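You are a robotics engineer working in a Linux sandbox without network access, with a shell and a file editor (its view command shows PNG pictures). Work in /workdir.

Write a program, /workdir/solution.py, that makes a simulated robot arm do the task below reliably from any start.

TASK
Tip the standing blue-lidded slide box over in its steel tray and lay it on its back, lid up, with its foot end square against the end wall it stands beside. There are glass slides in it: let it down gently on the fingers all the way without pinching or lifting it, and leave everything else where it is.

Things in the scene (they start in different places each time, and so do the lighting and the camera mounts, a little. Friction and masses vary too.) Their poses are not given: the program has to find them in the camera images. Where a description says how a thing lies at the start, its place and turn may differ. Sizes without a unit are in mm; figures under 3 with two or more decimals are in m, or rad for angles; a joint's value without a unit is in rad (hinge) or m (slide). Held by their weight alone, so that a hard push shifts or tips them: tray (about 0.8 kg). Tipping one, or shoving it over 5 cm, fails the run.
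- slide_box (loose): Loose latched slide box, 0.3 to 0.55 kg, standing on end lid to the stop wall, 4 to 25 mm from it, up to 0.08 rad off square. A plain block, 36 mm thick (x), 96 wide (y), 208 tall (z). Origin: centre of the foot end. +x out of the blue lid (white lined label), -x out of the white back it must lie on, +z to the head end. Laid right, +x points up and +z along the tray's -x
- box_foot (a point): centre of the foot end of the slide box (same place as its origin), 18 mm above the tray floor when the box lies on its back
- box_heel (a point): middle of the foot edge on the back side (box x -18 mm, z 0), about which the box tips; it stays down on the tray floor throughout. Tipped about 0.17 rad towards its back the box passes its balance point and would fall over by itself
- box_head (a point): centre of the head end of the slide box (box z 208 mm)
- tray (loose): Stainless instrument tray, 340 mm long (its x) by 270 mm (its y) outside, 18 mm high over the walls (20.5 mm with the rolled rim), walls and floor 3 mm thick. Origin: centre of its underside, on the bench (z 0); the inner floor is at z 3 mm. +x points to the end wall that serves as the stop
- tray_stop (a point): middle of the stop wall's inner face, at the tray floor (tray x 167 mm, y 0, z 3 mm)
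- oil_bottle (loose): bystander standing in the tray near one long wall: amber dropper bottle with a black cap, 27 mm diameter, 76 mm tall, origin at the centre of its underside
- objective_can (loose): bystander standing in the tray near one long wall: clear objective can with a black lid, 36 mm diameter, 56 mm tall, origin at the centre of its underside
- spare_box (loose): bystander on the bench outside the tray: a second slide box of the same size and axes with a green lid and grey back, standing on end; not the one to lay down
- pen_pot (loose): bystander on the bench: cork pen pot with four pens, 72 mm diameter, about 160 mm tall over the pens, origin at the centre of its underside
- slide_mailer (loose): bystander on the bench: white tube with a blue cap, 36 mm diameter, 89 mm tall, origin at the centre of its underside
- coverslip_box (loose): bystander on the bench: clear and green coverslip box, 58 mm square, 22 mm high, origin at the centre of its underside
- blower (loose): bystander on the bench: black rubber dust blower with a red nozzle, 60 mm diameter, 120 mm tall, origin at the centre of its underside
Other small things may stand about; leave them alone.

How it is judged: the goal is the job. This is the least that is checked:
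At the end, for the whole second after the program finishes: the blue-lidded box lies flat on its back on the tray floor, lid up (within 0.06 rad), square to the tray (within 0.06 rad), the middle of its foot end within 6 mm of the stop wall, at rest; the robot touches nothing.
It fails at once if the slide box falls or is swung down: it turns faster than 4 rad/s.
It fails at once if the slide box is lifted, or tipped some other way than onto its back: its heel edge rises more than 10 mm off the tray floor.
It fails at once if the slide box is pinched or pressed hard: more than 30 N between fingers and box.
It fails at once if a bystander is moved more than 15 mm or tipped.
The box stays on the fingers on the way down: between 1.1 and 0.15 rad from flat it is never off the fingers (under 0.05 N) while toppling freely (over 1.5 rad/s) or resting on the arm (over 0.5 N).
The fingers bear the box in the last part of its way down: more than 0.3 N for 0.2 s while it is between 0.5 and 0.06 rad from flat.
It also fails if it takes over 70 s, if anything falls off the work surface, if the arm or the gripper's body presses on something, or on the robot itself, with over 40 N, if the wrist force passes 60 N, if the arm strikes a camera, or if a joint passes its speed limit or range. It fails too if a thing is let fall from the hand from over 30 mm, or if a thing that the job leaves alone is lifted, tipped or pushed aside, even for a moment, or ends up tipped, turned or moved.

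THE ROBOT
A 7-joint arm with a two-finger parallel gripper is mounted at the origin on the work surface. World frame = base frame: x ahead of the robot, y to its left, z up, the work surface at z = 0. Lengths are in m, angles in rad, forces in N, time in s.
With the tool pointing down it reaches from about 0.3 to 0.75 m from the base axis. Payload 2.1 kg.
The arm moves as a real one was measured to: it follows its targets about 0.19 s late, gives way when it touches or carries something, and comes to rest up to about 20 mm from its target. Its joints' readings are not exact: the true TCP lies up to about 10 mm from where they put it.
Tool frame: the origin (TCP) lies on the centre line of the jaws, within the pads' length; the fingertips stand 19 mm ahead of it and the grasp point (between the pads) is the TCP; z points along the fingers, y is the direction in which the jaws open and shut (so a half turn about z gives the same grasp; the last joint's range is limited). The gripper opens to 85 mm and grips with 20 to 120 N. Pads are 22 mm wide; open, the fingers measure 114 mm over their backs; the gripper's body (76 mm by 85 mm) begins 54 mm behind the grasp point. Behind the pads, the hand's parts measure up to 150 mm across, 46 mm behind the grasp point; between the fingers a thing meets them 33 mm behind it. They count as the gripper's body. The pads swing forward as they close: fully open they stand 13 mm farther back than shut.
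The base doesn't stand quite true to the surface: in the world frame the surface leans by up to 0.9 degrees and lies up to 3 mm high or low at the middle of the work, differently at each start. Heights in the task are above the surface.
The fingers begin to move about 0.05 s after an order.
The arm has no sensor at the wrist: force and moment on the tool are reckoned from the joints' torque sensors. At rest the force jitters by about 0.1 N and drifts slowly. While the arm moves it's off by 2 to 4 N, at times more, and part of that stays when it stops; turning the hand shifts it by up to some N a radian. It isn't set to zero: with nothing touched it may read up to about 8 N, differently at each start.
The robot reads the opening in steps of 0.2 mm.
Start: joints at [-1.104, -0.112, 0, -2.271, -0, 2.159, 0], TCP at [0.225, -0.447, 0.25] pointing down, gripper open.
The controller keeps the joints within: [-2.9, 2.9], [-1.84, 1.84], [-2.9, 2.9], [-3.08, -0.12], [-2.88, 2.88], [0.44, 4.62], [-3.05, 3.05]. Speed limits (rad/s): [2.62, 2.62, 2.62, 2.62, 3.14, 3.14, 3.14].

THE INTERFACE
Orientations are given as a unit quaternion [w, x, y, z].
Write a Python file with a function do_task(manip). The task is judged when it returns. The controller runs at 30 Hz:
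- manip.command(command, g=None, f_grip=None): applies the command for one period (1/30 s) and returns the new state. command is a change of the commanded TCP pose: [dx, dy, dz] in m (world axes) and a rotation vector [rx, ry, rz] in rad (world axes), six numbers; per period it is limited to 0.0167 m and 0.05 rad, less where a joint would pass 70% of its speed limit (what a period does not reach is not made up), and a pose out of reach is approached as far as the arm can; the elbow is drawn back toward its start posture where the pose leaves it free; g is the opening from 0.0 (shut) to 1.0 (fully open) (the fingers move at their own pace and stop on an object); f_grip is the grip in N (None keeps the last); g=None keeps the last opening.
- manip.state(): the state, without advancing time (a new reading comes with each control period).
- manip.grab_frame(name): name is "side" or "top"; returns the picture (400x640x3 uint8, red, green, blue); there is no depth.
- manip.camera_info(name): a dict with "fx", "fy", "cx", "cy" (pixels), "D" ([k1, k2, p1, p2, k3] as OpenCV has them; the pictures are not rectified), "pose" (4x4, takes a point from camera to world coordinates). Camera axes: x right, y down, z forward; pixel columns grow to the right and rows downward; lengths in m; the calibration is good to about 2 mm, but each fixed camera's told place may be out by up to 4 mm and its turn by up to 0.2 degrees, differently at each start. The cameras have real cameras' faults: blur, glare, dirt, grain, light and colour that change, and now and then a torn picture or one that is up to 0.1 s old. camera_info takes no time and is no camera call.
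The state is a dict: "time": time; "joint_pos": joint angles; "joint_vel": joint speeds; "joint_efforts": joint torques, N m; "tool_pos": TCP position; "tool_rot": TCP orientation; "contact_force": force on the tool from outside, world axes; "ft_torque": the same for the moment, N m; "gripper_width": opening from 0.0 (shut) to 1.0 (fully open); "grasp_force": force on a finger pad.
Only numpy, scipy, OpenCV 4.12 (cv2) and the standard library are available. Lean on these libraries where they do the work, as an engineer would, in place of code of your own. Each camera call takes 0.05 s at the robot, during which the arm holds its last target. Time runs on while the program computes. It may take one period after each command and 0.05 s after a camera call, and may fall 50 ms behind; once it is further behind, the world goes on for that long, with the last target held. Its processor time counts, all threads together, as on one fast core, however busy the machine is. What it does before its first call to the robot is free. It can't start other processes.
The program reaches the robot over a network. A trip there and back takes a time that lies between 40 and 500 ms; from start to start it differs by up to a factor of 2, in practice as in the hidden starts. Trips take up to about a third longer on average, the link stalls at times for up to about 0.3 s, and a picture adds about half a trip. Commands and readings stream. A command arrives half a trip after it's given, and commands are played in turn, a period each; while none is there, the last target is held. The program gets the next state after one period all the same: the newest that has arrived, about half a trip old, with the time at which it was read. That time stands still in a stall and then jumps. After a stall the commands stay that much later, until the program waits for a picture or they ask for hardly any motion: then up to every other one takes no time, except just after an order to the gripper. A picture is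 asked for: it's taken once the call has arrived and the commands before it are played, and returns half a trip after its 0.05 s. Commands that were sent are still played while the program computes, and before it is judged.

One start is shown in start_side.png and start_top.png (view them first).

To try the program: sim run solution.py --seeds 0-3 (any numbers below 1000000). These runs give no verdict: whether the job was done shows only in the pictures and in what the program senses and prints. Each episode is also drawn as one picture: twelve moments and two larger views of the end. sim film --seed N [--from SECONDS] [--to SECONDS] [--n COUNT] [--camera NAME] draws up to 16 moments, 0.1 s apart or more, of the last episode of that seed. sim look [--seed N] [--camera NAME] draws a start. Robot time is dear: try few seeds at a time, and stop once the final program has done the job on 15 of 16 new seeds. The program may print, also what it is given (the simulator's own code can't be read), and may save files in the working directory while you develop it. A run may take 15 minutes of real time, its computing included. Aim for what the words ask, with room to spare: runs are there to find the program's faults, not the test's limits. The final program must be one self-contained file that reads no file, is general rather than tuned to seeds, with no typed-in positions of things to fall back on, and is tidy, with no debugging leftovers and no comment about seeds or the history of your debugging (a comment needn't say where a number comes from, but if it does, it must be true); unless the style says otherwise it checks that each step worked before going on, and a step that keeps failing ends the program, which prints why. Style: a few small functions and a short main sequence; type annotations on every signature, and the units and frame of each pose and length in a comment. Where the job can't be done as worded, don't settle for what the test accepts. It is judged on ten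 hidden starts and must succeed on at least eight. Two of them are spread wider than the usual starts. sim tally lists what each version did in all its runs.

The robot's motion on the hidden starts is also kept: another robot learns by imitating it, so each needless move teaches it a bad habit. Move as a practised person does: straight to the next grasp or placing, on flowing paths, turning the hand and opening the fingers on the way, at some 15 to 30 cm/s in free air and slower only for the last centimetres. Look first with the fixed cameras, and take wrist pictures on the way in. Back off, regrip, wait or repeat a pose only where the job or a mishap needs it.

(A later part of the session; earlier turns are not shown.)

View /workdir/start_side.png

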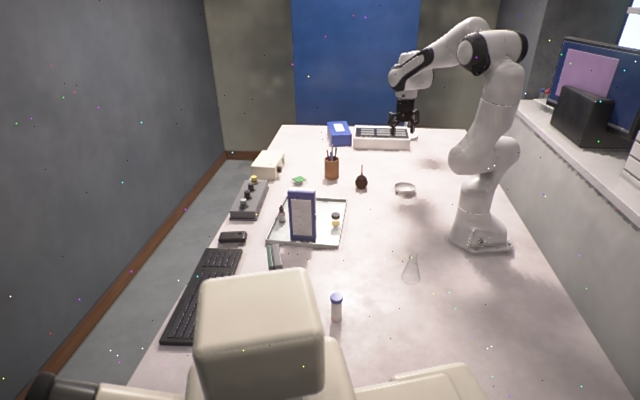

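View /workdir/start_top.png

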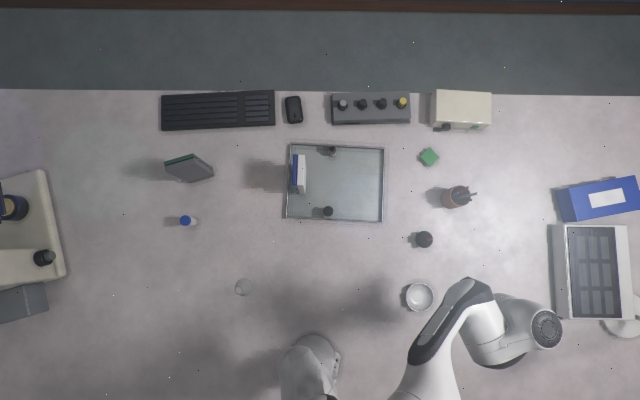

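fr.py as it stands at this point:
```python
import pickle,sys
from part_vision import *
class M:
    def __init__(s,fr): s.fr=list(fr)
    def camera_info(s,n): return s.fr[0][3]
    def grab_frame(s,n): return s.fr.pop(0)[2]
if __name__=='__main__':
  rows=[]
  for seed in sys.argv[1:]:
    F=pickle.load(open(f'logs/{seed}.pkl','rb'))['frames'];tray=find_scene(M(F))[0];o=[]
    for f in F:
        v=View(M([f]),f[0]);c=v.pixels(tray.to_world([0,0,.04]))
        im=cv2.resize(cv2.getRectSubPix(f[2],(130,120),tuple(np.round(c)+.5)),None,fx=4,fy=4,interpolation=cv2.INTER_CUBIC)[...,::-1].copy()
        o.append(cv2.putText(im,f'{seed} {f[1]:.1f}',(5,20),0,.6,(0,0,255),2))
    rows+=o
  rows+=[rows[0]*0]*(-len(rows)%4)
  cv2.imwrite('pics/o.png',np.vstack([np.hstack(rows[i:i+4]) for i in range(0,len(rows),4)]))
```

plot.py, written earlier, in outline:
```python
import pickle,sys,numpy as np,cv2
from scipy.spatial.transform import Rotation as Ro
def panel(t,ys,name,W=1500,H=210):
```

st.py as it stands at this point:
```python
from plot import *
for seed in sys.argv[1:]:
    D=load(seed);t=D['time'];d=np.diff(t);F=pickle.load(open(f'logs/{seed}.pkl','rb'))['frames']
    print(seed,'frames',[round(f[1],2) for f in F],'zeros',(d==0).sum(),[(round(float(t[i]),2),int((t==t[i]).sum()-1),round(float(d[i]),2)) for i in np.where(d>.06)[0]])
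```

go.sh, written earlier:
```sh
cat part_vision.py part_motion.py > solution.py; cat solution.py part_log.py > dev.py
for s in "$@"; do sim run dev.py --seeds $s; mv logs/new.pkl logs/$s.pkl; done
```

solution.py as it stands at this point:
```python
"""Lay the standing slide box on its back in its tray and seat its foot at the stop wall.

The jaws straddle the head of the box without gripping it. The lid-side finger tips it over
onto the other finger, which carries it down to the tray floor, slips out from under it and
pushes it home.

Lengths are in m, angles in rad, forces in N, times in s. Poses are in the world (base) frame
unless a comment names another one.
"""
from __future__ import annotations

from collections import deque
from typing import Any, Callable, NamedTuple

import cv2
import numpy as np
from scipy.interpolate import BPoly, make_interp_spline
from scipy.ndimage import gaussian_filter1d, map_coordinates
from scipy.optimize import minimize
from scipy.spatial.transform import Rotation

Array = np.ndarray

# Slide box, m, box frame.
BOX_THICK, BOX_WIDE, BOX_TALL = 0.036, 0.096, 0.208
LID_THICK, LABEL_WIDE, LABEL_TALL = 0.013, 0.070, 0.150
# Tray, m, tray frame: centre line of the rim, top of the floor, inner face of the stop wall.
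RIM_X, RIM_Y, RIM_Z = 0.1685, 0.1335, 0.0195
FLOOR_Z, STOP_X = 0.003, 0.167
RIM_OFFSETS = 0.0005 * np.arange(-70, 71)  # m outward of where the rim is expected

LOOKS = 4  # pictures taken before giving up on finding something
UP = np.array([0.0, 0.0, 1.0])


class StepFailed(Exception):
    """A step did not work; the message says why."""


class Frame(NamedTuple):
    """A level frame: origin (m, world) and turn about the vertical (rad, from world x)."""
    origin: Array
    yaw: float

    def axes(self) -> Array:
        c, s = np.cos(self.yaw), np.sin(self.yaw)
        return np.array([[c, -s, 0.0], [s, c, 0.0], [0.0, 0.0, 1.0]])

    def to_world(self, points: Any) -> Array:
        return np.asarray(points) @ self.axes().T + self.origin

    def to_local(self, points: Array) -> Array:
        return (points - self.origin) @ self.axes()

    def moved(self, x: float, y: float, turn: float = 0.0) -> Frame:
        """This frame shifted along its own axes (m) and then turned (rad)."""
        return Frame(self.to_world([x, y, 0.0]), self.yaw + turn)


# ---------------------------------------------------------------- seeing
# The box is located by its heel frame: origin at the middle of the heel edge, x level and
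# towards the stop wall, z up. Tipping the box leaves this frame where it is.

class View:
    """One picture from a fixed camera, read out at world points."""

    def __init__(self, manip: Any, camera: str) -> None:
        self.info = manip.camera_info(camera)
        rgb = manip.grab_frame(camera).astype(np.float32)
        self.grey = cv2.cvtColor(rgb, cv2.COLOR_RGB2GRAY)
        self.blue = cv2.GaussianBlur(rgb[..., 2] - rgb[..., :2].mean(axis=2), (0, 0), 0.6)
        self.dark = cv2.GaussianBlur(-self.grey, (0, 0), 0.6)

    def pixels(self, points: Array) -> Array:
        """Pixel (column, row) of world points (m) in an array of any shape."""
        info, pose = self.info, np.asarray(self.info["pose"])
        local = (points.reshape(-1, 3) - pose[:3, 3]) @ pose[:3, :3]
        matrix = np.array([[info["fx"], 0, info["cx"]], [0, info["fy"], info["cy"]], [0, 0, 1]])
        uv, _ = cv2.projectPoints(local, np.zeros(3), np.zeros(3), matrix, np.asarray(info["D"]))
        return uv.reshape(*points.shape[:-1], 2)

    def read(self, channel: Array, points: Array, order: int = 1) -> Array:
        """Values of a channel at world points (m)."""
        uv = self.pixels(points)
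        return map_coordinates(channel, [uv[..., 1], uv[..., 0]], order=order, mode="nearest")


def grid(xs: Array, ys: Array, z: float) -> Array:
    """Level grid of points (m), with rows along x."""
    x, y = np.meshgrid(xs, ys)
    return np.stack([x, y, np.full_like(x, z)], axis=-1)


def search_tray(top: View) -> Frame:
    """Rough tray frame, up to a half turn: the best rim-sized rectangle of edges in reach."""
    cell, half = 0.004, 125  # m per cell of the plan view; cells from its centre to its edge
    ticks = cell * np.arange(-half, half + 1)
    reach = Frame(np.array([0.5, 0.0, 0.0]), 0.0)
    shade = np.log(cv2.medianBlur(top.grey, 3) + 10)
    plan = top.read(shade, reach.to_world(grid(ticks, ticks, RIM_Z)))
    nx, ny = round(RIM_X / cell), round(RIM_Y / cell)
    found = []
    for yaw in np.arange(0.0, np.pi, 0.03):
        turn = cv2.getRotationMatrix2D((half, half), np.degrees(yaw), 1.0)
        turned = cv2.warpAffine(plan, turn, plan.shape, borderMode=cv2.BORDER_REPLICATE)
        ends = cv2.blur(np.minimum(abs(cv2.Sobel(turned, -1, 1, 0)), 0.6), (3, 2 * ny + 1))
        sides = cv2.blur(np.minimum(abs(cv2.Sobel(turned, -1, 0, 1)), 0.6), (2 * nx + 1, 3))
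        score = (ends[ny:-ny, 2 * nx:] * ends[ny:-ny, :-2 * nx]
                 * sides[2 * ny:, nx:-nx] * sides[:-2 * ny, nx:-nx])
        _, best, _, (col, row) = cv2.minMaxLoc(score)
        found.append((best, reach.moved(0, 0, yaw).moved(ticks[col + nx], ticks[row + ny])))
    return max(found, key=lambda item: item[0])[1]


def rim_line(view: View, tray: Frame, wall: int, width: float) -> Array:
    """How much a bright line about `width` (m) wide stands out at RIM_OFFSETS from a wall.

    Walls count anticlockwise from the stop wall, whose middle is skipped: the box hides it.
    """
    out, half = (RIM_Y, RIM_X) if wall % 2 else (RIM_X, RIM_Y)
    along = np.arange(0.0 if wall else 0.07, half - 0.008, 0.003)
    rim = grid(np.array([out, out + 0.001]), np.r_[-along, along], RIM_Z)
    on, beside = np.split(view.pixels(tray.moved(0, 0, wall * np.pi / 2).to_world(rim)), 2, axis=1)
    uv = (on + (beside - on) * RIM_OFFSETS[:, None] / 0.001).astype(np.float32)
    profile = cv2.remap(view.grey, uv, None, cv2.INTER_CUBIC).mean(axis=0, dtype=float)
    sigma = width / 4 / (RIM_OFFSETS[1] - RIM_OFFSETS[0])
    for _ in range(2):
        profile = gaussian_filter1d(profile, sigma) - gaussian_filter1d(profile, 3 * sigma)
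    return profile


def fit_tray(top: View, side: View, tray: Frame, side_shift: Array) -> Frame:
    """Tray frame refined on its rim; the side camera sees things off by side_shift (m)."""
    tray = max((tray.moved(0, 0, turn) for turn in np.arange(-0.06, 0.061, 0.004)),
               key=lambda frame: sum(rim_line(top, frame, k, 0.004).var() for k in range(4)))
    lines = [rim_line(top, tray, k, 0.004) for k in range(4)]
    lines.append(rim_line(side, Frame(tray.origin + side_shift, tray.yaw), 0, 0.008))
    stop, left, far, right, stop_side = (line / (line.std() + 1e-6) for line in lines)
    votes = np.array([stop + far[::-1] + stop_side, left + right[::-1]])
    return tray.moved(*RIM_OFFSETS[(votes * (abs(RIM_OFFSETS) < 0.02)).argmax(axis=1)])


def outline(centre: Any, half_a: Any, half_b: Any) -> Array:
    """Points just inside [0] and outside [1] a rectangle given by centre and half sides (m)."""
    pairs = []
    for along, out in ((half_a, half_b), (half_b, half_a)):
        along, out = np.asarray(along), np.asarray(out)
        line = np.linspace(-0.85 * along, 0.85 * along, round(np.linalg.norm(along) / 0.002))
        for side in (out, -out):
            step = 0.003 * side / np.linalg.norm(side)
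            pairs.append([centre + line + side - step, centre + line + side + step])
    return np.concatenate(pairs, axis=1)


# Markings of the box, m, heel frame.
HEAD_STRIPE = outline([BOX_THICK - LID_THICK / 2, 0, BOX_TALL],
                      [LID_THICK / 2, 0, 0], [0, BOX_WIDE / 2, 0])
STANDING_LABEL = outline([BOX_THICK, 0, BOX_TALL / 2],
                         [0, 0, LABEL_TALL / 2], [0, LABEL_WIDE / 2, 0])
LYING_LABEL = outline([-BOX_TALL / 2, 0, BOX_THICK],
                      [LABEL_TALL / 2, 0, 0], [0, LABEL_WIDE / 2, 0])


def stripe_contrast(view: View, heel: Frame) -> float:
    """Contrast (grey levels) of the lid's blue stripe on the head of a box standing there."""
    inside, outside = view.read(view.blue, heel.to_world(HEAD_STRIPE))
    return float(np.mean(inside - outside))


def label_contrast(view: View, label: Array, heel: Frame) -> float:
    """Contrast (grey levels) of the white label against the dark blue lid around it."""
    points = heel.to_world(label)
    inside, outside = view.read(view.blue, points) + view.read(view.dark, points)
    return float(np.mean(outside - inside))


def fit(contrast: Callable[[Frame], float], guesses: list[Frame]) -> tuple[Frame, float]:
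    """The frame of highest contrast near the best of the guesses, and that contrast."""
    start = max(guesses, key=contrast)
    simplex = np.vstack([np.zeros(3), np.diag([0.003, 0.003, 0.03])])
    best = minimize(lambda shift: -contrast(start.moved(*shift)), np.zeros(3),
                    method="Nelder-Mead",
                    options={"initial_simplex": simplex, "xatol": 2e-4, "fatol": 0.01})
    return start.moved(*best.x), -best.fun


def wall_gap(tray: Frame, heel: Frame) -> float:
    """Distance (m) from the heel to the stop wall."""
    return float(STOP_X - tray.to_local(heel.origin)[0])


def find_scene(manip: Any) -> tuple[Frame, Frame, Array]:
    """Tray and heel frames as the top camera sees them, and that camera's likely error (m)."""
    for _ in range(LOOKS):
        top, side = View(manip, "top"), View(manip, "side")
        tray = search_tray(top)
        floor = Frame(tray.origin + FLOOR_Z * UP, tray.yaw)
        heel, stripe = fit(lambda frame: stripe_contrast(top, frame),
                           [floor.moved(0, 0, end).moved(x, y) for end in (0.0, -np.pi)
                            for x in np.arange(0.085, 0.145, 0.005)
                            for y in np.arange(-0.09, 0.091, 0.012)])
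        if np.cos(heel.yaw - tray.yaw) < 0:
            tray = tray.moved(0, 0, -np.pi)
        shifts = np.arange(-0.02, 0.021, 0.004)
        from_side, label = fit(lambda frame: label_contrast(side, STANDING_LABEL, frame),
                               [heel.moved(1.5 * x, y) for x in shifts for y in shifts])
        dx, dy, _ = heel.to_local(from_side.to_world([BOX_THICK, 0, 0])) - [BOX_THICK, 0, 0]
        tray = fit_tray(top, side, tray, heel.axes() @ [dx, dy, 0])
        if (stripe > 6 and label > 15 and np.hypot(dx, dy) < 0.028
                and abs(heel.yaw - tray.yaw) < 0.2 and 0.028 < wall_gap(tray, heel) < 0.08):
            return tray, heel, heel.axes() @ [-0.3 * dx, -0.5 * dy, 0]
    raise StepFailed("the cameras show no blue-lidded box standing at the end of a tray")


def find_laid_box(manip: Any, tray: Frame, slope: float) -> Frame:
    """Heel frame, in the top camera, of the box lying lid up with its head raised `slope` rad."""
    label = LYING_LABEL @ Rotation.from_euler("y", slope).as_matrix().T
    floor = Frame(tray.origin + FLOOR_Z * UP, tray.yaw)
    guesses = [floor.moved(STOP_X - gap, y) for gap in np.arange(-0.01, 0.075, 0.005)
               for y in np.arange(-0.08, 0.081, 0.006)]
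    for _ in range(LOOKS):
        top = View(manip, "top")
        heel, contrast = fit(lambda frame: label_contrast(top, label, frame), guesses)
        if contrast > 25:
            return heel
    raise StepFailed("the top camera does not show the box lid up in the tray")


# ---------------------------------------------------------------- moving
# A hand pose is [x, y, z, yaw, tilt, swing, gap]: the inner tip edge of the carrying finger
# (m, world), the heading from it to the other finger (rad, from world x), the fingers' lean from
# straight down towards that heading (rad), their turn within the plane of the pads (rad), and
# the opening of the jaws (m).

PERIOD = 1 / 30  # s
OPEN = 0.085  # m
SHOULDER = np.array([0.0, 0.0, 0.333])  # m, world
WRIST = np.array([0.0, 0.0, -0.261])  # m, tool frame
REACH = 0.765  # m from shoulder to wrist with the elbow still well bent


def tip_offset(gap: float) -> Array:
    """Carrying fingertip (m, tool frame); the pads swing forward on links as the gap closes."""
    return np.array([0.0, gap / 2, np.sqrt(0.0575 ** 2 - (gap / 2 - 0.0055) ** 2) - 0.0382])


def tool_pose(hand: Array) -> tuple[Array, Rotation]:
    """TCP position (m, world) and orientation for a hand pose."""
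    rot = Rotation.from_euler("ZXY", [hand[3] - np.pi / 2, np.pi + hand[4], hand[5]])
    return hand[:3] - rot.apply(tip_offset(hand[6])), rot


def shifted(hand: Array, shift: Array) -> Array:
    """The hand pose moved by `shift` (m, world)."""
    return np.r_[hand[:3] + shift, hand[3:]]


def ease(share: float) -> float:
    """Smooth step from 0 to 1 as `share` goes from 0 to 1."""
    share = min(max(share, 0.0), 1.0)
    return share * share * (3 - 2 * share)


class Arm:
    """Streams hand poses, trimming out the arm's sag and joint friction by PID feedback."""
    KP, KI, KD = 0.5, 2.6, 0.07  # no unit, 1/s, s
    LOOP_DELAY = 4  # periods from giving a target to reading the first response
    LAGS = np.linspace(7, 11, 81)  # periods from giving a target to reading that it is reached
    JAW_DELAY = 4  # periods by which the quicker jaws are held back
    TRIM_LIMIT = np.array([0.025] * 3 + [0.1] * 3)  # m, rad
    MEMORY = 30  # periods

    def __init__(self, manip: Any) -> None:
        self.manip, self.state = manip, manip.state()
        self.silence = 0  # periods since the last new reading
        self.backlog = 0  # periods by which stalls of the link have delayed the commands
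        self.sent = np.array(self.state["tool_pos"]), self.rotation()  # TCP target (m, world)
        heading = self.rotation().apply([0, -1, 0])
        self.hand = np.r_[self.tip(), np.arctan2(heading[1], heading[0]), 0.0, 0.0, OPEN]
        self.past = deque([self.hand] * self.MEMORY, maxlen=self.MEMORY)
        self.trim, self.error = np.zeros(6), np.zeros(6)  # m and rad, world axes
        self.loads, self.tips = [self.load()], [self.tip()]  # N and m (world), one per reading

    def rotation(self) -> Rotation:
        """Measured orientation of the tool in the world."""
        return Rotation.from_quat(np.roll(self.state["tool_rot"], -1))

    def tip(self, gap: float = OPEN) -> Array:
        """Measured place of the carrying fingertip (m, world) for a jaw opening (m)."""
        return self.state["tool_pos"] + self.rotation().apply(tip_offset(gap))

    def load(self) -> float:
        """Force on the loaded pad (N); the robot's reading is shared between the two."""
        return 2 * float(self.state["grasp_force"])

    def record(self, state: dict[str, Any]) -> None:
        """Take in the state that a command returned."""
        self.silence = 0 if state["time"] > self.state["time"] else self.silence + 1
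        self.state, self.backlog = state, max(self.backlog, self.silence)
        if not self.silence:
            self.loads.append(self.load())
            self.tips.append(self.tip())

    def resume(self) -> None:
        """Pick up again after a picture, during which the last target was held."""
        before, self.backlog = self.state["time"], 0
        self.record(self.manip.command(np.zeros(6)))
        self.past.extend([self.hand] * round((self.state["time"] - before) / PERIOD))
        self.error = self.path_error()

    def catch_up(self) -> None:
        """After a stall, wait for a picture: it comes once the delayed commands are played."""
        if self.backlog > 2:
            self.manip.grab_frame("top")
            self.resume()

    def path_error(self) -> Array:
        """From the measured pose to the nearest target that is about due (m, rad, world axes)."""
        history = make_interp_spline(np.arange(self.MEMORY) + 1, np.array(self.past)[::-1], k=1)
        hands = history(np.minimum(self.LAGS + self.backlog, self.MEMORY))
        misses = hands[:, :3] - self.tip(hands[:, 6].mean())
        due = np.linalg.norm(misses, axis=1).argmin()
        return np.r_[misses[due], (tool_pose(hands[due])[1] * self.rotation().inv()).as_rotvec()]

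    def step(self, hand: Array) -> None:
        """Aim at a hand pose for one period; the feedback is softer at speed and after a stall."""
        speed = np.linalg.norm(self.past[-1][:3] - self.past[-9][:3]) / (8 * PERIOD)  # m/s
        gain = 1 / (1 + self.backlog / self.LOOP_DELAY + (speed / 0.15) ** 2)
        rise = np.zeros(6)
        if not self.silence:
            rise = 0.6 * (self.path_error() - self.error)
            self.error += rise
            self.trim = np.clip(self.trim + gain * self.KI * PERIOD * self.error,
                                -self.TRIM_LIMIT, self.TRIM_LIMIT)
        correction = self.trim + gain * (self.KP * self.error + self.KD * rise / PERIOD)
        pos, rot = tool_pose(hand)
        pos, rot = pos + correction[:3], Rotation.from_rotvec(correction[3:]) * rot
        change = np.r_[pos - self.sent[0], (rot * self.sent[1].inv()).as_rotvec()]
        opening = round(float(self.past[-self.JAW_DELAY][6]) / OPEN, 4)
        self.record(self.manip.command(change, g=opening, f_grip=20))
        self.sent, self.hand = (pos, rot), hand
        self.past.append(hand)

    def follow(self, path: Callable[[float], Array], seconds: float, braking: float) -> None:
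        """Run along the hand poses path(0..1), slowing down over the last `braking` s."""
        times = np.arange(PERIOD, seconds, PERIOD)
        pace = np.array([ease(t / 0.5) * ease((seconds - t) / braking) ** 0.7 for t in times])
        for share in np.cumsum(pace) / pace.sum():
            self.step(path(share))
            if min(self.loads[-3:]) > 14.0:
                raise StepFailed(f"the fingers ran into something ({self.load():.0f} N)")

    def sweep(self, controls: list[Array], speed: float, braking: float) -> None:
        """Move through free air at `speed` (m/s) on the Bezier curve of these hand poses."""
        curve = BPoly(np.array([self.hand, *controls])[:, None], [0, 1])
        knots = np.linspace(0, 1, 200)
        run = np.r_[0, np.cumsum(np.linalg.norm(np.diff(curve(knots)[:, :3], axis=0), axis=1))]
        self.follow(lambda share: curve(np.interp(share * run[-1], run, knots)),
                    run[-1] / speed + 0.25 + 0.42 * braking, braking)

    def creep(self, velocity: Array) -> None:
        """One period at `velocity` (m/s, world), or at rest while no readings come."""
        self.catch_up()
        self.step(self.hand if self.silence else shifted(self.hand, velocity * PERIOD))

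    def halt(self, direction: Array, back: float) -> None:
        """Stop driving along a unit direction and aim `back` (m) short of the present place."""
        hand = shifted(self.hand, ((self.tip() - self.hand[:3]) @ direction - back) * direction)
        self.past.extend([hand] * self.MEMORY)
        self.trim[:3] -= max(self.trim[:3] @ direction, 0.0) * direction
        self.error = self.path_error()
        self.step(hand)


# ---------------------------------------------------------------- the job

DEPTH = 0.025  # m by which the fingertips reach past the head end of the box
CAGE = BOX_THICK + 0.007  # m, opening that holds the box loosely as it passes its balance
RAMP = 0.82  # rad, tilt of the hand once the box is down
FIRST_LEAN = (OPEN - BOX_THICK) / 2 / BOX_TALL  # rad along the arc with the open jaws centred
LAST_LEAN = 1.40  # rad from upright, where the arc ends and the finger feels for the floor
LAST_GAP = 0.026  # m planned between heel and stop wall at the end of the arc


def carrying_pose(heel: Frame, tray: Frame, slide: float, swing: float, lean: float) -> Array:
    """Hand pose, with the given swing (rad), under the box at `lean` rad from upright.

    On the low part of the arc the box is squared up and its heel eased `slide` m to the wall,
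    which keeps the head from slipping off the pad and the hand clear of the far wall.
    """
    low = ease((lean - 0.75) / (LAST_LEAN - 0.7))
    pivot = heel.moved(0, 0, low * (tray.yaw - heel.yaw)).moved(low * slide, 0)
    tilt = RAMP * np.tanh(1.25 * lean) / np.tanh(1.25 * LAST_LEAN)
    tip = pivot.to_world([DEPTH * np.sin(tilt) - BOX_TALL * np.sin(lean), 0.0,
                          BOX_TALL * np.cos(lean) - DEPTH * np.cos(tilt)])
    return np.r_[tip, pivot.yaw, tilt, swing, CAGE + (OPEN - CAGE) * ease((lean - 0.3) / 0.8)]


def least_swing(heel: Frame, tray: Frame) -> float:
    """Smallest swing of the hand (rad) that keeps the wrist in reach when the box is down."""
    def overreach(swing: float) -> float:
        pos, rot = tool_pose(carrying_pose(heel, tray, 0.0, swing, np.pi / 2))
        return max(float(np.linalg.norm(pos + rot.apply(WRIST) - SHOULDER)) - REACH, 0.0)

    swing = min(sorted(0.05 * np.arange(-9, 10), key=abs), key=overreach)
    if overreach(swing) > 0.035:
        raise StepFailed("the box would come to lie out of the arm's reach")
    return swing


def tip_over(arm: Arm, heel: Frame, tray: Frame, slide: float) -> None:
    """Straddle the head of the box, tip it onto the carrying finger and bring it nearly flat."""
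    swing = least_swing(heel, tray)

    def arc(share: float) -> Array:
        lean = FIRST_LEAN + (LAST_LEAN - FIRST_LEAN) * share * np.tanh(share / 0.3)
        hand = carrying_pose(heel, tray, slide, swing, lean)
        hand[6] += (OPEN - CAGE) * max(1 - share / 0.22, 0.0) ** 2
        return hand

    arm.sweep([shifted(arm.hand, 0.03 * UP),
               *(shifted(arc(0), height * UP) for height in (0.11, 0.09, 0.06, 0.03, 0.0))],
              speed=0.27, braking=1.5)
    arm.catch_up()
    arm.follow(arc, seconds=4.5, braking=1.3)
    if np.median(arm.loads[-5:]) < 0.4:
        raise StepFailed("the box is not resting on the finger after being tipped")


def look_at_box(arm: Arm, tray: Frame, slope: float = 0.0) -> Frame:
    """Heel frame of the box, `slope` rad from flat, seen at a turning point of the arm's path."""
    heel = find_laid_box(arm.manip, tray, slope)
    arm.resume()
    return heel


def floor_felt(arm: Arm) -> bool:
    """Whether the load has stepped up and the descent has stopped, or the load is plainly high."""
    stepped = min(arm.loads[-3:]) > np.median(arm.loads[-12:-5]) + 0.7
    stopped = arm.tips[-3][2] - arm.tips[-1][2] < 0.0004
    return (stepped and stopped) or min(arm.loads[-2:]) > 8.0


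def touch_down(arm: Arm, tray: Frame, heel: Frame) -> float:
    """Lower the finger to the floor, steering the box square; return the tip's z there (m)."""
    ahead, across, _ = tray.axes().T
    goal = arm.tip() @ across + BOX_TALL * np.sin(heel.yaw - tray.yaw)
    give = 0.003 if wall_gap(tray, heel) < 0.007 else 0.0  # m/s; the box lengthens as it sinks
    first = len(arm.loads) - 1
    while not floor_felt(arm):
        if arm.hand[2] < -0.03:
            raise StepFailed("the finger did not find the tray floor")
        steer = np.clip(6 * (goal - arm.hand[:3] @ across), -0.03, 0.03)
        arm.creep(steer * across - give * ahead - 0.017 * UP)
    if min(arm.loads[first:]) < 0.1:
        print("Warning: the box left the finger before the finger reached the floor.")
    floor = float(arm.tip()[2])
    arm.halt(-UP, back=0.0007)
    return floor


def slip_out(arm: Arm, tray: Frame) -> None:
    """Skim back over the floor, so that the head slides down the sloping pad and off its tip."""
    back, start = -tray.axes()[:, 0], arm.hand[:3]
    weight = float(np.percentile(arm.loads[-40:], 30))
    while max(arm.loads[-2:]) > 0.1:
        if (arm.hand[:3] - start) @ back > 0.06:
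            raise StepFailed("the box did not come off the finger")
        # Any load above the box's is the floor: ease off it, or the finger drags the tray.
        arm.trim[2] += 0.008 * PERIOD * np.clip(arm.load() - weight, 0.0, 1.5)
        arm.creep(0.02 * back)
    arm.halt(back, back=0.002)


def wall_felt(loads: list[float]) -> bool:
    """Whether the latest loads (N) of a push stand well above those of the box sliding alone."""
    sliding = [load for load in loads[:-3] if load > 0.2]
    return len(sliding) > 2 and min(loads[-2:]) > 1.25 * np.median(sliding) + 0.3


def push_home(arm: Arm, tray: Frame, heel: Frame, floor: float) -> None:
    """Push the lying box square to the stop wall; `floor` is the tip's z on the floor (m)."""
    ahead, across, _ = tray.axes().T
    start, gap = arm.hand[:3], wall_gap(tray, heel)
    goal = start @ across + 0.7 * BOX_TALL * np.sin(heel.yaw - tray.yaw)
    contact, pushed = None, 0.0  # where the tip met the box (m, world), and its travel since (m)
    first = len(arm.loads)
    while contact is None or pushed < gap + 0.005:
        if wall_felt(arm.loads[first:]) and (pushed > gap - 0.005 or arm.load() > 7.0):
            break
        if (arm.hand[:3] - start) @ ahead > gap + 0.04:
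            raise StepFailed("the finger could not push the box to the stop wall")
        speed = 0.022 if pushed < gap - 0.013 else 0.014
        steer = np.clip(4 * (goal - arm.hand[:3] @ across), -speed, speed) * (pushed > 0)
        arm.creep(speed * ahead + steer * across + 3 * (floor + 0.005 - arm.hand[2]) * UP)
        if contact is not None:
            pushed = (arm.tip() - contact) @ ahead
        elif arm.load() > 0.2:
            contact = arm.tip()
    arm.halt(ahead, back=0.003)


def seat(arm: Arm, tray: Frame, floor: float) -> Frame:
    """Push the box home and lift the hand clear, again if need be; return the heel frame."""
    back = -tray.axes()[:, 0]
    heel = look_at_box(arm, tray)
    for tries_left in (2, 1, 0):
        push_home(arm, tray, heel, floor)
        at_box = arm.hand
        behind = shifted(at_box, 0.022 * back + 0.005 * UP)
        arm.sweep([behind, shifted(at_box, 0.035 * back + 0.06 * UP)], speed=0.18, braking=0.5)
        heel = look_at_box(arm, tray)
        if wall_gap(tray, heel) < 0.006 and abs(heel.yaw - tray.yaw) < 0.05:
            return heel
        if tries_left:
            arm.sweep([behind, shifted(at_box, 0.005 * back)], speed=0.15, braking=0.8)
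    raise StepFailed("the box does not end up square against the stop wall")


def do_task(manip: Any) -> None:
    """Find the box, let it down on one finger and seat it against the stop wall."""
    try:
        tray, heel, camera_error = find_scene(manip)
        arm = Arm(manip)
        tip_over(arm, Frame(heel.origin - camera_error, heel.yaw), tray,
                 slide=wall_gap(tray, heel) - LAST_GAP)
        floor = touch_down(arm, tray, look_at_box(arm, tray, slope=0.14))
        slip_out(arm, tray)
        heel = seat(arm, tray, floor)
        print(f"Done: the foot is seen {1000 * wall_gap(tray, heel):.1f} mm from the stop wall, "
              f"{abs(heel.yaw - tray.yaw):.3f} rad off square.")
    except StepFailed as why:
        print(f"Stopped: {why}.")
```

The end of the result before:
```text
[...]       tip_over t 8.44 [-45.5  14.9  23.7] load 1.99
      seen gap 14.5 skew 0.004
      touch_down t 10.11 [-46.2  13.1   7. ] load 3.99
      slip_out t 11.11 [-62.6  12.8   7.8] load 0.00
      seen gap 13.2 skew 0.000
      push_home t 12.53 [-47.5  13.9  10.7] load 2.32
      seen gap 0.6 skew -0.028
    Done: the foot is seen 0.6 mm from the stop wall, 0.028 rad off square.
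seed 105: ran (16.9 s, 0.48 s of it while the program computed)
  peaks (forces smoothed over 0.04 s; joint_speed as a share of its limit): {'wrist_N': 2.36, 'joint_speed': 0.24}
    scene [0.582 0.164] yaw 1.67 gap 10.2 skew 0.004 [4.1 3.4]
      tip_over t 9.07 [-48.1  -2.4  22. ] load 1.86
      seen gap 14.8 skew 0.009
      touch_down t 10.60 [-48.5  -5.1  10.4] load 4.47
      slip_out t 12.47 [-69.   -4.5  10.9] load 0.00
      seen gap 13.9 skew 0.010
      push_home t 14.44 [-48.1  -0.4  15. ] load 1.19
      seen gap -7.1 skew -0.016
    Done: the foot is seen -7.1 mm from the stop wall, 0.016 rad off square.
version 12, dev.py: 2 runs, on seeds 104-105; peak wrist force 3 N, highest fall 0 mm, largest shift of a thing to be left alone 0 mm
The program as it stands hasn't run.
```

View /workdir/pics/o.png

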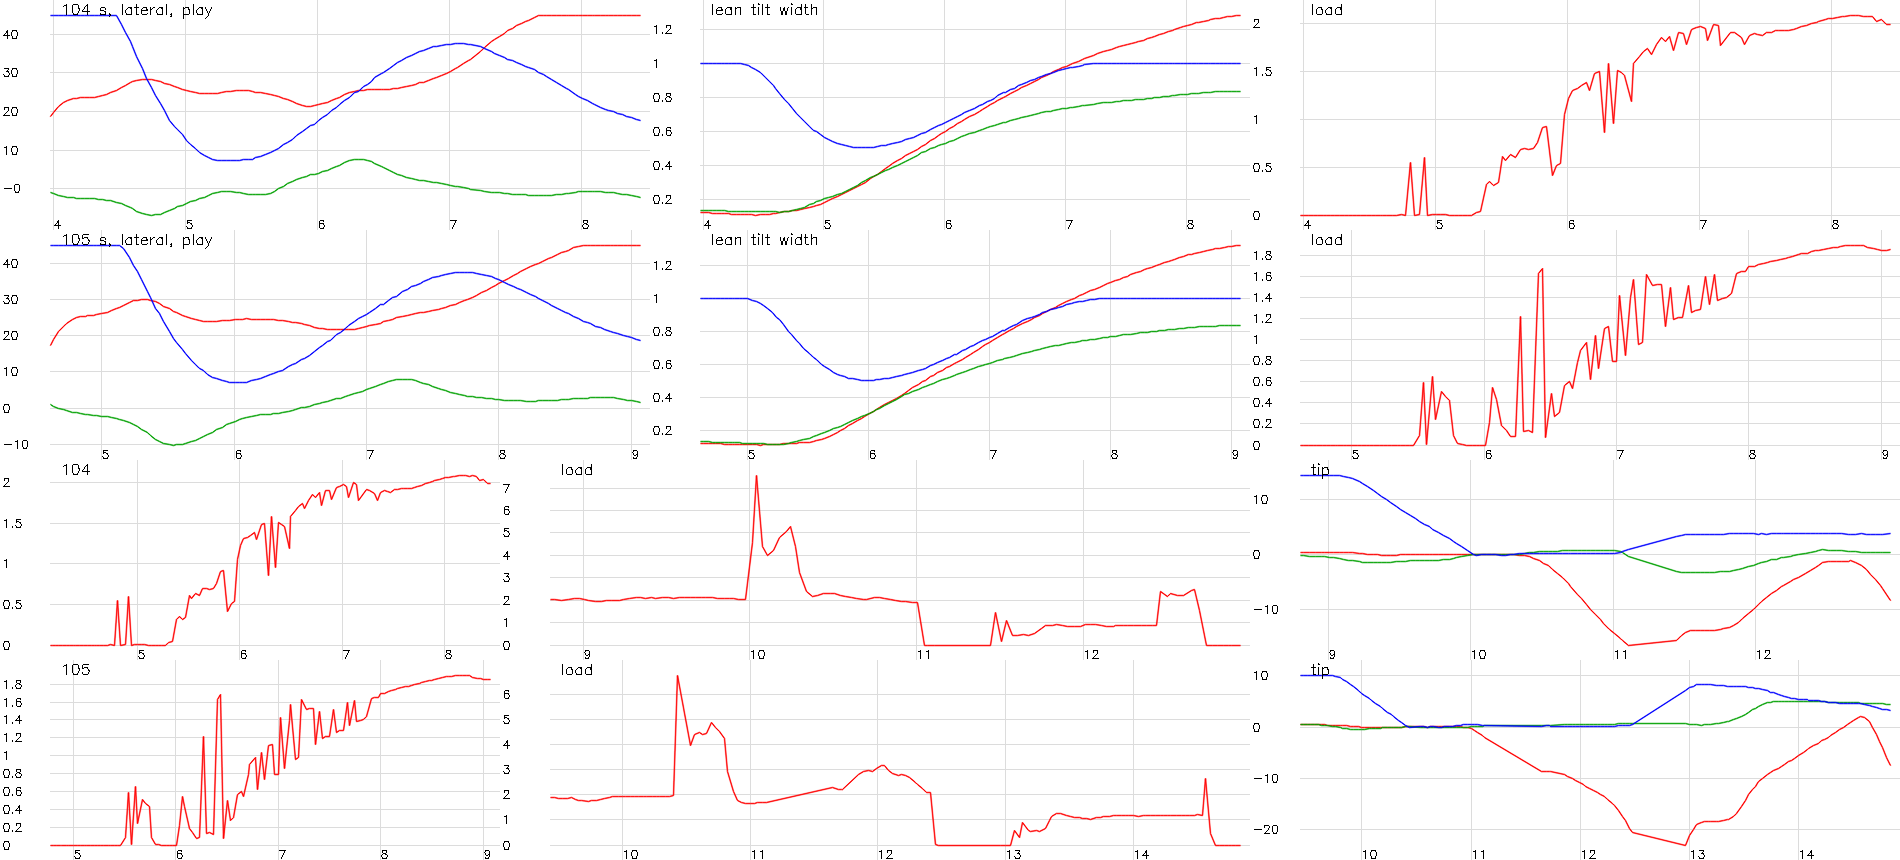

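```bash
cd /workdir; python3 - <<'E'
import pickle,solution as S
from solution import *
from fr import M
from plot import panel
truth={1:2.1,12:.5,14:.1,18:.1,100:1,101:.4,102:1,103:1.9,104:.6,105:-7.1}
ft=S.fit_tray;rows=[]
def spy(top,side,tray,sh):
    t=ft(top,side,tray,sh);T=t.moved(-(truth[s]-1.5)*1e-3,0);m=abs(RIM_OFFSETS)<.02
    ls=[rim_line(top,T,0,.004),rim_line(top,T,2,.004)[::-1],rim_line(side,Frame(T.origin+sh,T.yaw),0,.008)]
    print(s,'coarse',(1e3*T.to_local(tray.origin)[:2]).round(1),[round(1e3*float(RIM_OFFSETS[(l*m).argmax()]),1) for l in ls],(1e3*sh).round(1));return t
S.fit_tray=spy
for s in truth: find_scene(M(pickle.load(open(f'logs/{s}.pkl','rb'))['frames']))
E
python3 -c "
import pickle,cv2,numpy as np
F=pickle.load(open('/workdir/logs/105.pkl','rb'))['frames']
cv2.imwrite('/workdir/pics/o.png',np.hstack([cv2.resize(F[i][2][y:y+130,x:x+150,::-1],None,fx=4,fy=4,interpolation=cv2.INTER_CUBIC) for i,x,y in ((0,200,130),(1,220,190),(-1,200,130))]))"
```

View /workdir/pics/o.png

```text
1 coarse [-11.9  13.5] [2.0, 0.0, -1.5] [ 1.5 -3.8  0. ]
12 coarse [15.5 16.5] [-1.5, -0.5, -2.5] [2.3 1.5 0. ]
14 coarse [12.1 12. ] [-1.0, -2.0, 1.5] [ 4.7 -3.6  0. ]
18 coarse [-0.4 -5. ] [-14.5, 10.0, -0.5] [1.3 2.4 0. ]
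100 coarse [ -5.  -10.5] [-11.0, -0.5, 0.5] [2.8 8.6 0. ]
101 coarse [4.4 6.5] [-1.5, -0.5, 1.0] [1.8 1.  0. ]
102 coarse [11.5  1.5] [-1.0, 0.0, -2.0] [-0.9 -7.8  0. ]
103 coarse [ 2.9 15. ] [-14.5, -0.5, 1.5] [-0.5 -0.3  0. ]
104 coarse [10.6 13. ] [-1.0, -0.5, -2.0] [ 0.7 -2.8  0. ]
105 coarse [-11.1  15. ] [-9.5, -8.0, -1.5] [ -7.7 -10.7   0. ]
```

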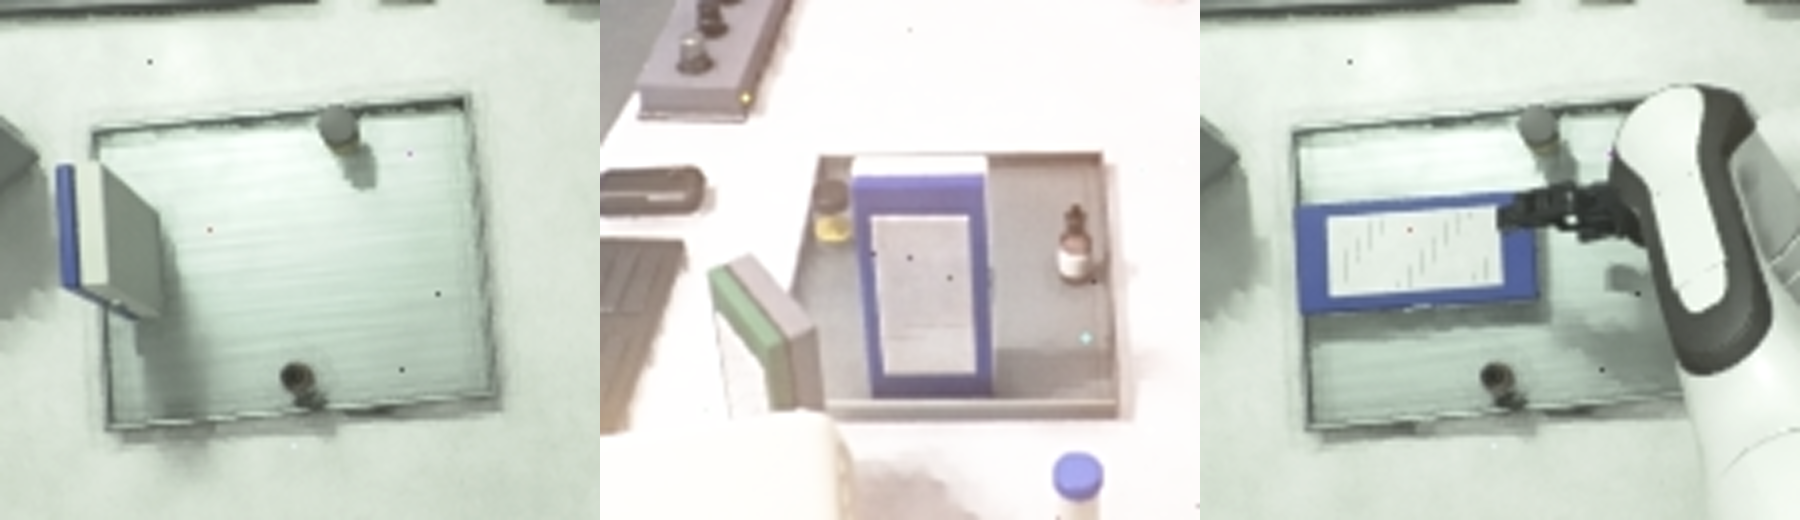

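```bash
cd /workdir; python3 - <<'E'
def rep(a,b):
    global s
    assert a in s,a
    s=s.replace(a,b)
s=open('part_motion.py').read()
rep("pushed < gap + 0.005:","pushed < gap + 0.010:");rep("> gap + 0.04:","> gap + 0.045:")
open('part_motion.py','w').write(s)
s=open('part_vision.py').read()
rep("np.minimum(abs(cv2.Sobel(turned, -1, 1, 0)), 0.6)","np.tanh(abs(cv2.Sobel(turned, -1, 1, 0)))")
rep("np.minimum(abs(cv2.Sobel(turned, -1, 0, 1)), 0.6)","np.tanh(abs(cv2.Sobel(turned, -1, 0, 1)))")
rep("    votes = np.array([stop + far[::-1] + stop_side,","    # From above, a shadow beside a wall can pass for the rim, so the side view counts more.\n    votes = np.array([stop + far[::-1] + 2 * stop_side,")
rep("abs(RIM_OFFSETS) < 0.02)","abs(RIM_OFFSETS) < 0.024)")
rep('''        tray = fit_tray(top, side, tray, heel.axes() @ [dx, dy, 0])
        if (stripe > 6 and label > 15 and np.hypot(dx, dy) < 0.028
                and abs(heel.yaw - tray.yaw) < 0.2 and 0.028 < wall_gap(tray, heel) < 0.08):
''','''        if label < 15 or np.hypot(dx, dy) > 0.028:  # the label is hidden from the side
            dx = dy = 0.0
        tray = fit_tray(top, side, tray, heel.axes() @ [dx, dy, 0])
        if stripe > 6 and abs(heel.yaw - tray.yaw) < 0.2 and 0.028 < wall_gap(tray, heel) < 0.08:
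''')
open('part_vision.py','w').write(s)
E
cat part_vision.py part_motion.py > solution.py
cat > chk.py <<'E'
import pickle,glob,solution as S
from solution import *
from fr import M
ft=S.fit_tray
def spy(top,side,tray,sh):
    t=ft(top,side,tray,sh);print('coarse',(1e3*t.to_local(tray.origin)[:2]).round(1),round(t.yaw-tray.yaw,3),end=' ');return t
S.fit_tray=spy
for f in sorted(glob.glob('logs/*')):
    F=pickle.load(open(f,'rb'))['frames'];tr,h,c=find_scene(M(F));e=find_laid_box(M(F[-1:]),tr,0);print(f,'start %.1f final %.1f %.3f'%(1e3*wall_gap(tr,h)-36,1e3*wall_gap(tr,e),e.yaw-tr.yaw))
for f in sorted(glob.glob('data/s*')):
    d=pickle.load(open(f,'rb'));tr,h,c=find_scene(M([(n,0,d[n][2],d[n+'_info']) for n in ('top','side')]));print(f,round(1e3*wall_gap(tr,h)-36,1))
E
python3 chk.py
```

```text
coarse [-16.5   9. ] 0.008 logs/1.pkl start 21.2 final 2.4 -0.028
coarse [-5.  -6.5] -0.028 logs/100.pkl start 5.3 final 1.0 -0.025
coarse [ 3.5 -6.5] -0.032 logs/101.pkl start 17.7 final 0.9 -0.021
coarse [12.  -2.5] -0.004 logs/102.pkl start 13.3 final -1.8 0.006
coarse [ 2.5 15. ] 0.0 logs/103.pkl start 8.7 final 1.9 -0.015
coarse [11.5  5. ] 0.0 logs/104.pkl start 18.1 final 0.6 -0.032
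coarse [-10.5  15. ] -0.008 logs/105.pkl start 18.2 final 0.9 -0.016
coarse [16.5 16.5] 0.004 logs/12.pkl start 17.5 final 0.5 -0.021
coarse [13.5 12. ] 0.004 logs/14.pkl start 9.2 final 0.1 -0.016
coarse [ 1. -5.] -0.004 logs/18.pkl start 7.7 final -6.2 -0.031
coarse [-13.5  16. ] 0.02 logs/3.pkl start 23.9 final 3.0 -0.020
coarse [ 5.5 -5.5] -0.02 data/s0.pkl 9.2
coarse [-16.5   9. ] 0.008 data/s1.pkl 21.2
coarse [16.5 16.5] 0.004 data/s12.pkl 17.5
coarse [13.5 12. ] 0.004 data/s14.pkl 9.2
coarse [ 6.5 -5. ] 0.016 data/s16.pkl 10.9
coarse [ 0.5 -5. ] -0.004 data/s18.pkl 8.2
coarse [ 8. -4.] -0.012 data/s19.pkl 20.5
coarse [-2.5 -4. ] -0.024 data/s20.pkl 13.8
coarse [-9.5 12.5] 0.0 data/s21.pkl 11.2
coarse [-13.5  16. ] 0.02 data/s3.pkl 23.9
coarse [-1. -5.] -0.012 data/s5.pkl 27.5
coarse [-11.5  -2.5] -0.028 data/s51.pkl 9.1
```

```bash
cd /workdir; python3 - <<'E'
def rep(a,b):
    global s
    assert a in s,a
    s=s.replace(a,b)
s=open('part_motion.py').read()
rep("goal = start @ across + 0.7","goal = arm.tip() @ across + 0.7")
rep("-speed, speed) * (pushed > 0)","-speed, speed)")
open('part_motion.py','w').write(s)
E
cat part_vision.py part_motion.py > solution.py; sim run solution.py --seeds 200-203; sim tally | tail -2
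```

```text
seed 200: ran (15.09 s, 0.21 s of it while the program computed)
  peaks (forces smoothed over 0.04 s; joint_speed as a share of its limit): {'wrist_N': 4.98, 'joint_speed': 0.26}
  printed:
    Done: the foot is seen 1.6 mm from the stop wall, 0.001 rad off square.
seed 201: ran (15.52 s, 0.2 s of it while the program computed)
  peaks (forces smoothed over 0.04 s; joint_speed as a share of its limit): {'wrist_N': 3.53, 'joint_speed': 0.21}
  printed:
    Done: the foot is seen -0.1 mm from the stop wall, 0.001 rad off square.
seed 202: ran (16.11 s, 0.19 s of it while the program computed)
  peaks (forces smoothed over 0.04 s; joint_speed as a share of its limit): {'wrist_N': 2.23, 'joint_speed': 0.17}
  printed:
    Done: the foot is seen 1.3 mm from the stop wall, 0.019 rad off square.
seed 203: ran (16.07 s, 0.2 s of it while the program computed)
  peaks (forces smoothed over 0.04 s; joint_speed as a share of its limit): {'wrist_N': 3.12, 'joint_speed': 0.25}
  printed:
    Done: the foot is seen 1.3 mm from the stop wall, 0.003 rad off square.
seed 200 drawn, picture: /workdir/pics/film_37_200.png
seed 201 drawn, picture: /workdir/pics/film_37_201.png
seed 202 drawn, picture: /workdir/pics/film_37_202.png
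seed 203 drawn, picture: /workdir/pics/film_37_203.png
4 run
version 12, dev.py: 2 runs, on seeds 104-105; peak wrist force 3 N, highest fall 0 mm, largest shift of a thing to be left alone 0 mm
version 13, solution.py as it stands: 4 runs, on seeds 200-203; peak wrist force 5 N, highest fall 0 mm, largest shift of a thing to be left alone 7 mm
```

```bash
cd /workdir; bash go.sh 200; sim tally | tail -1; python3 st.py 200; python3 plot.py 200 7.5
```

View /workdir/pics/o.png

```text
seed 200: ran (15.28 s, 0.47 s of it while the program computed)
  peaks (forces smoothed over 0.04 s; joint_speed as a share of its limit): {'wrist_N': 5.1, 'joint_speed': 0.26}
    scene [0.449 0.149] yaw 1.44 gap 20.4 skew -0.016 [-1.5 -3.2]
      tip_over t 8.79 [-42.8   2.5  20.9] load 1.58
      seen gap 17.7 skew -0.022
      touch_down t 10.41 [-42.   -2.    8.1] load 5.85
      slip_out t 11.47 [-59.3  -7.7   9. ] load 0.00
      seen gap 15.4 skew 0.021
      push_home t 12.83 [-45.2  -4.7  11.2] load 2.48
      seen gap 0.3 skew -0.004
    Done: the foot is seen 0.3 mm from the stop wall, 0.004 rad off square.
version 14, dev.py: 1 runs, on seeds 200; peak wrist force 5 N, highest fall 0 mm, largest shift of a thing to be left alone 7 mm
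200 frames [0.11, 0.23, 8.99, 11.62, 13.8] zeros 2 [(2.49, 1, 0.1), (4.17, 1, 0.08), (8.79, 0, 0.34), (11.47, 0, 0.29)]
```

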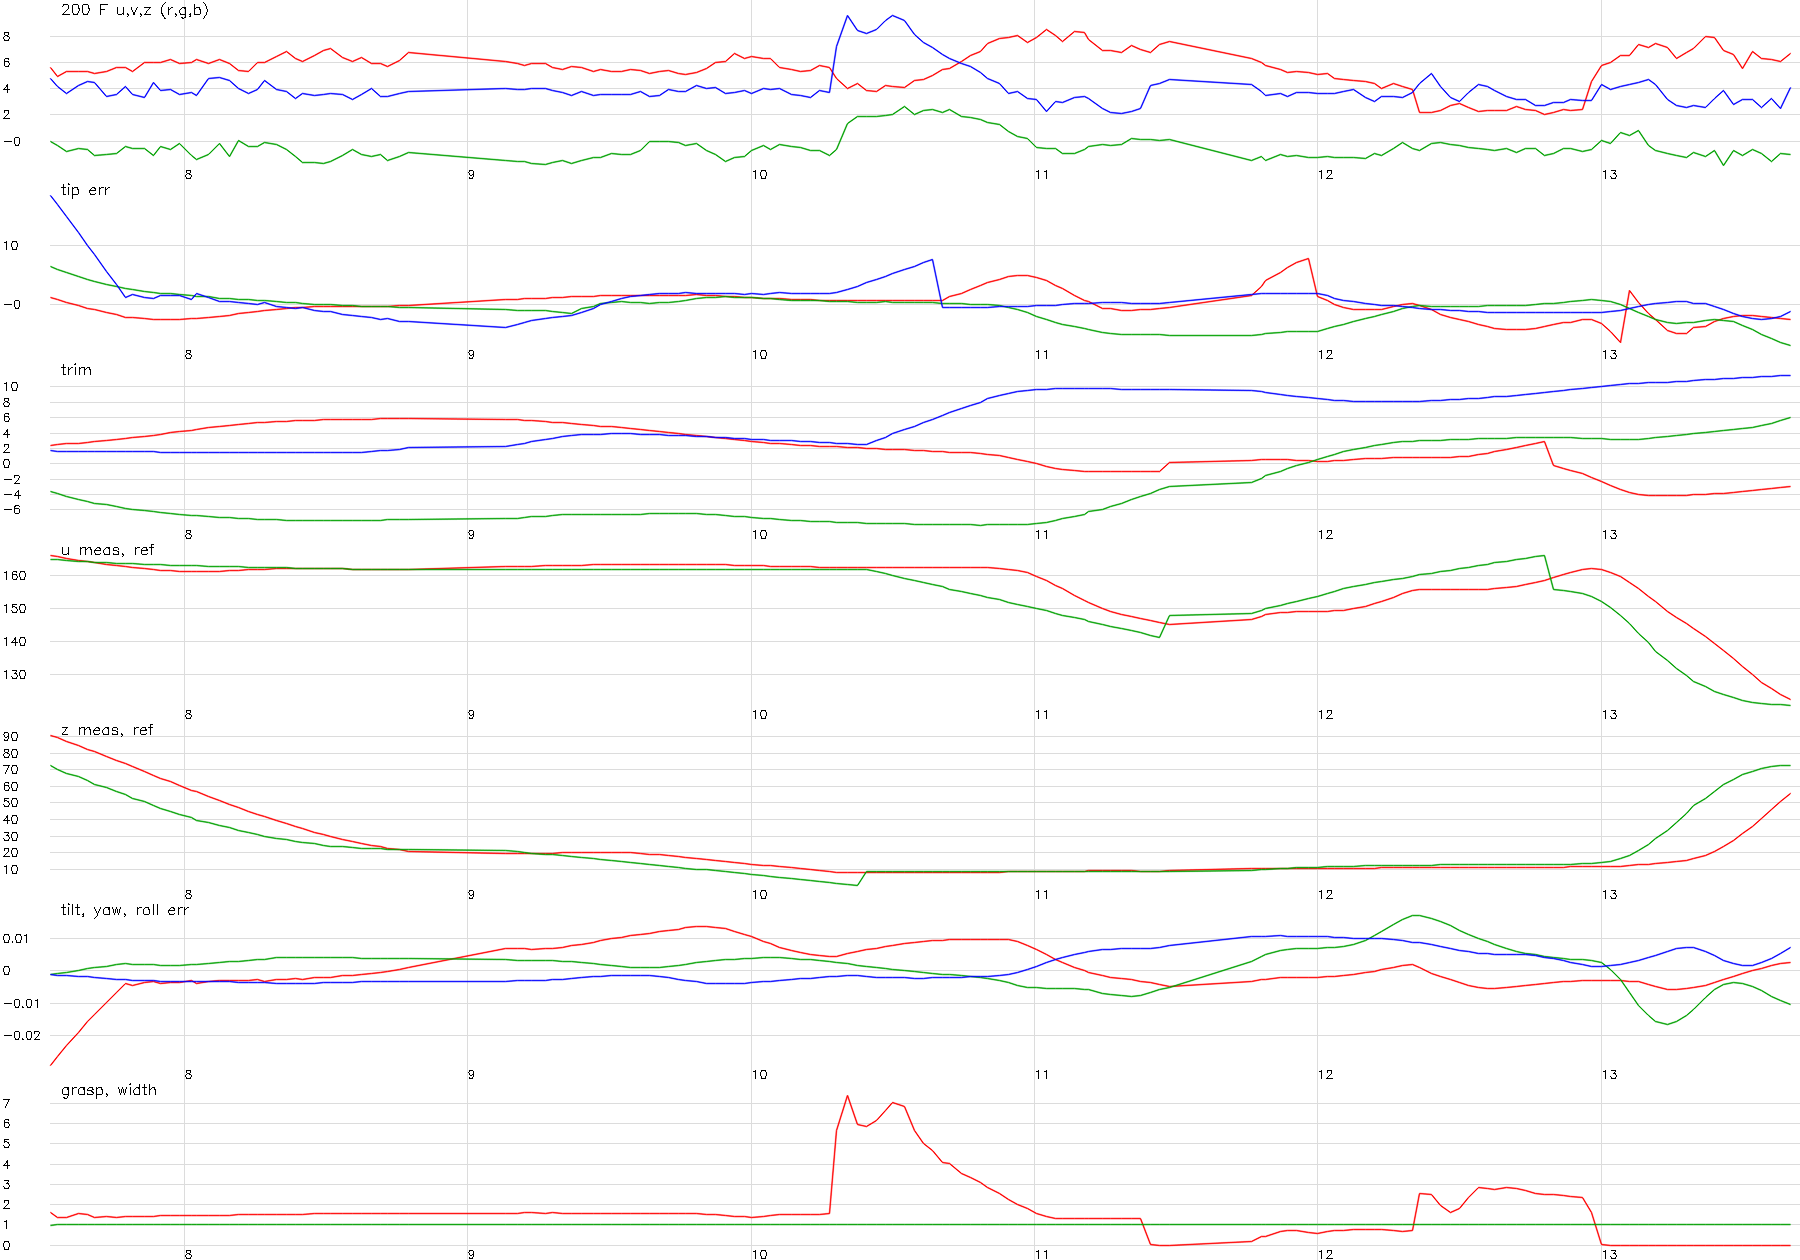

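```bash
cd /workdir; python3 - <<'E'
from plot import *
for s in (1,12,14,18,100,101,102,103,104,105,200,3):
    D=load(s);m=pickle.load(open(f'logs/{s}.pkl','rb'))['marks'];a,b=dict(m)['slip_out'],m[-1][1]+4;L=2*D['grasp_force'][a:b];y=D['hand'][-1,3];u=1e3*D['tip'][a:b]@[np.cos(y),np.sin(y),0];u-=u[np.argmax(L>.2)]
    print(s,[(round(float(u[i-1]),1),round(float(u[i-3]-u[i-7]),1)) for i in range(7,len(L)+1) if min(L[i-7:i-3])>.2 and min(L[i-2:i])>1.4*max(L[i-7:i-3])+.2])
import solution as S
from solution import *
from fr import M
ft=S.fit_tray
def spy(top,side,tray,sh):
    T=ft(top,side,tray,sh)
    ls=[rim_line(top,T,0,.004),rim_line(top,T,2,.004)[::-1],rim_line(side,Frame(T.origin+sh,T.yaw),0,.008)]
    print(T.to_local(tray.origin),sh);global P;P=panel(RIM_OFFSETS*100,[l/l.std() for l in ls],'cm',W=600,H=520);return T
S.fit_tray=spy
F=pickle.load(open('logs/200.pkl','rb'))['frames'];find_scene(M(F))
cv2.imwrite('pics/o.png',np.hstack([P]+[cv2.resize(F[i][2][y:y+130,x:x+150,::-1],None,fx=4,fy=4,interpolation=cv2.INTER_CUBIC) for i,x,y in ((0,200,160),(1,270,180))]))
E
```

View /workdir/pics/o.png

```text
1 []
12 [(8.5, 1.2), (8.6, 1.2)]
14 [(20.6, 2.7), (20.6, 2.8)]
18 [(11.6, 1.3), (11.6, 1.3)]
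100 [(15.8, 2.2), (15.9, 2.4)]
101 [(18.8, 1.9), (18.8, 1.8)]
102 [(14.2, 1.5)]
103 [(7.9, 2.3), (7.9, 2.2)]
104 [(13.3, 2.2), (13.3, 1.9)]
105 [(1.7, 0.3)]
200 [(8.0, 4.0), (8.0, 3.6)]
3 []
[-0.013 -0.002  0.   ] [0.00362474 0.01093744 0.        ]
```

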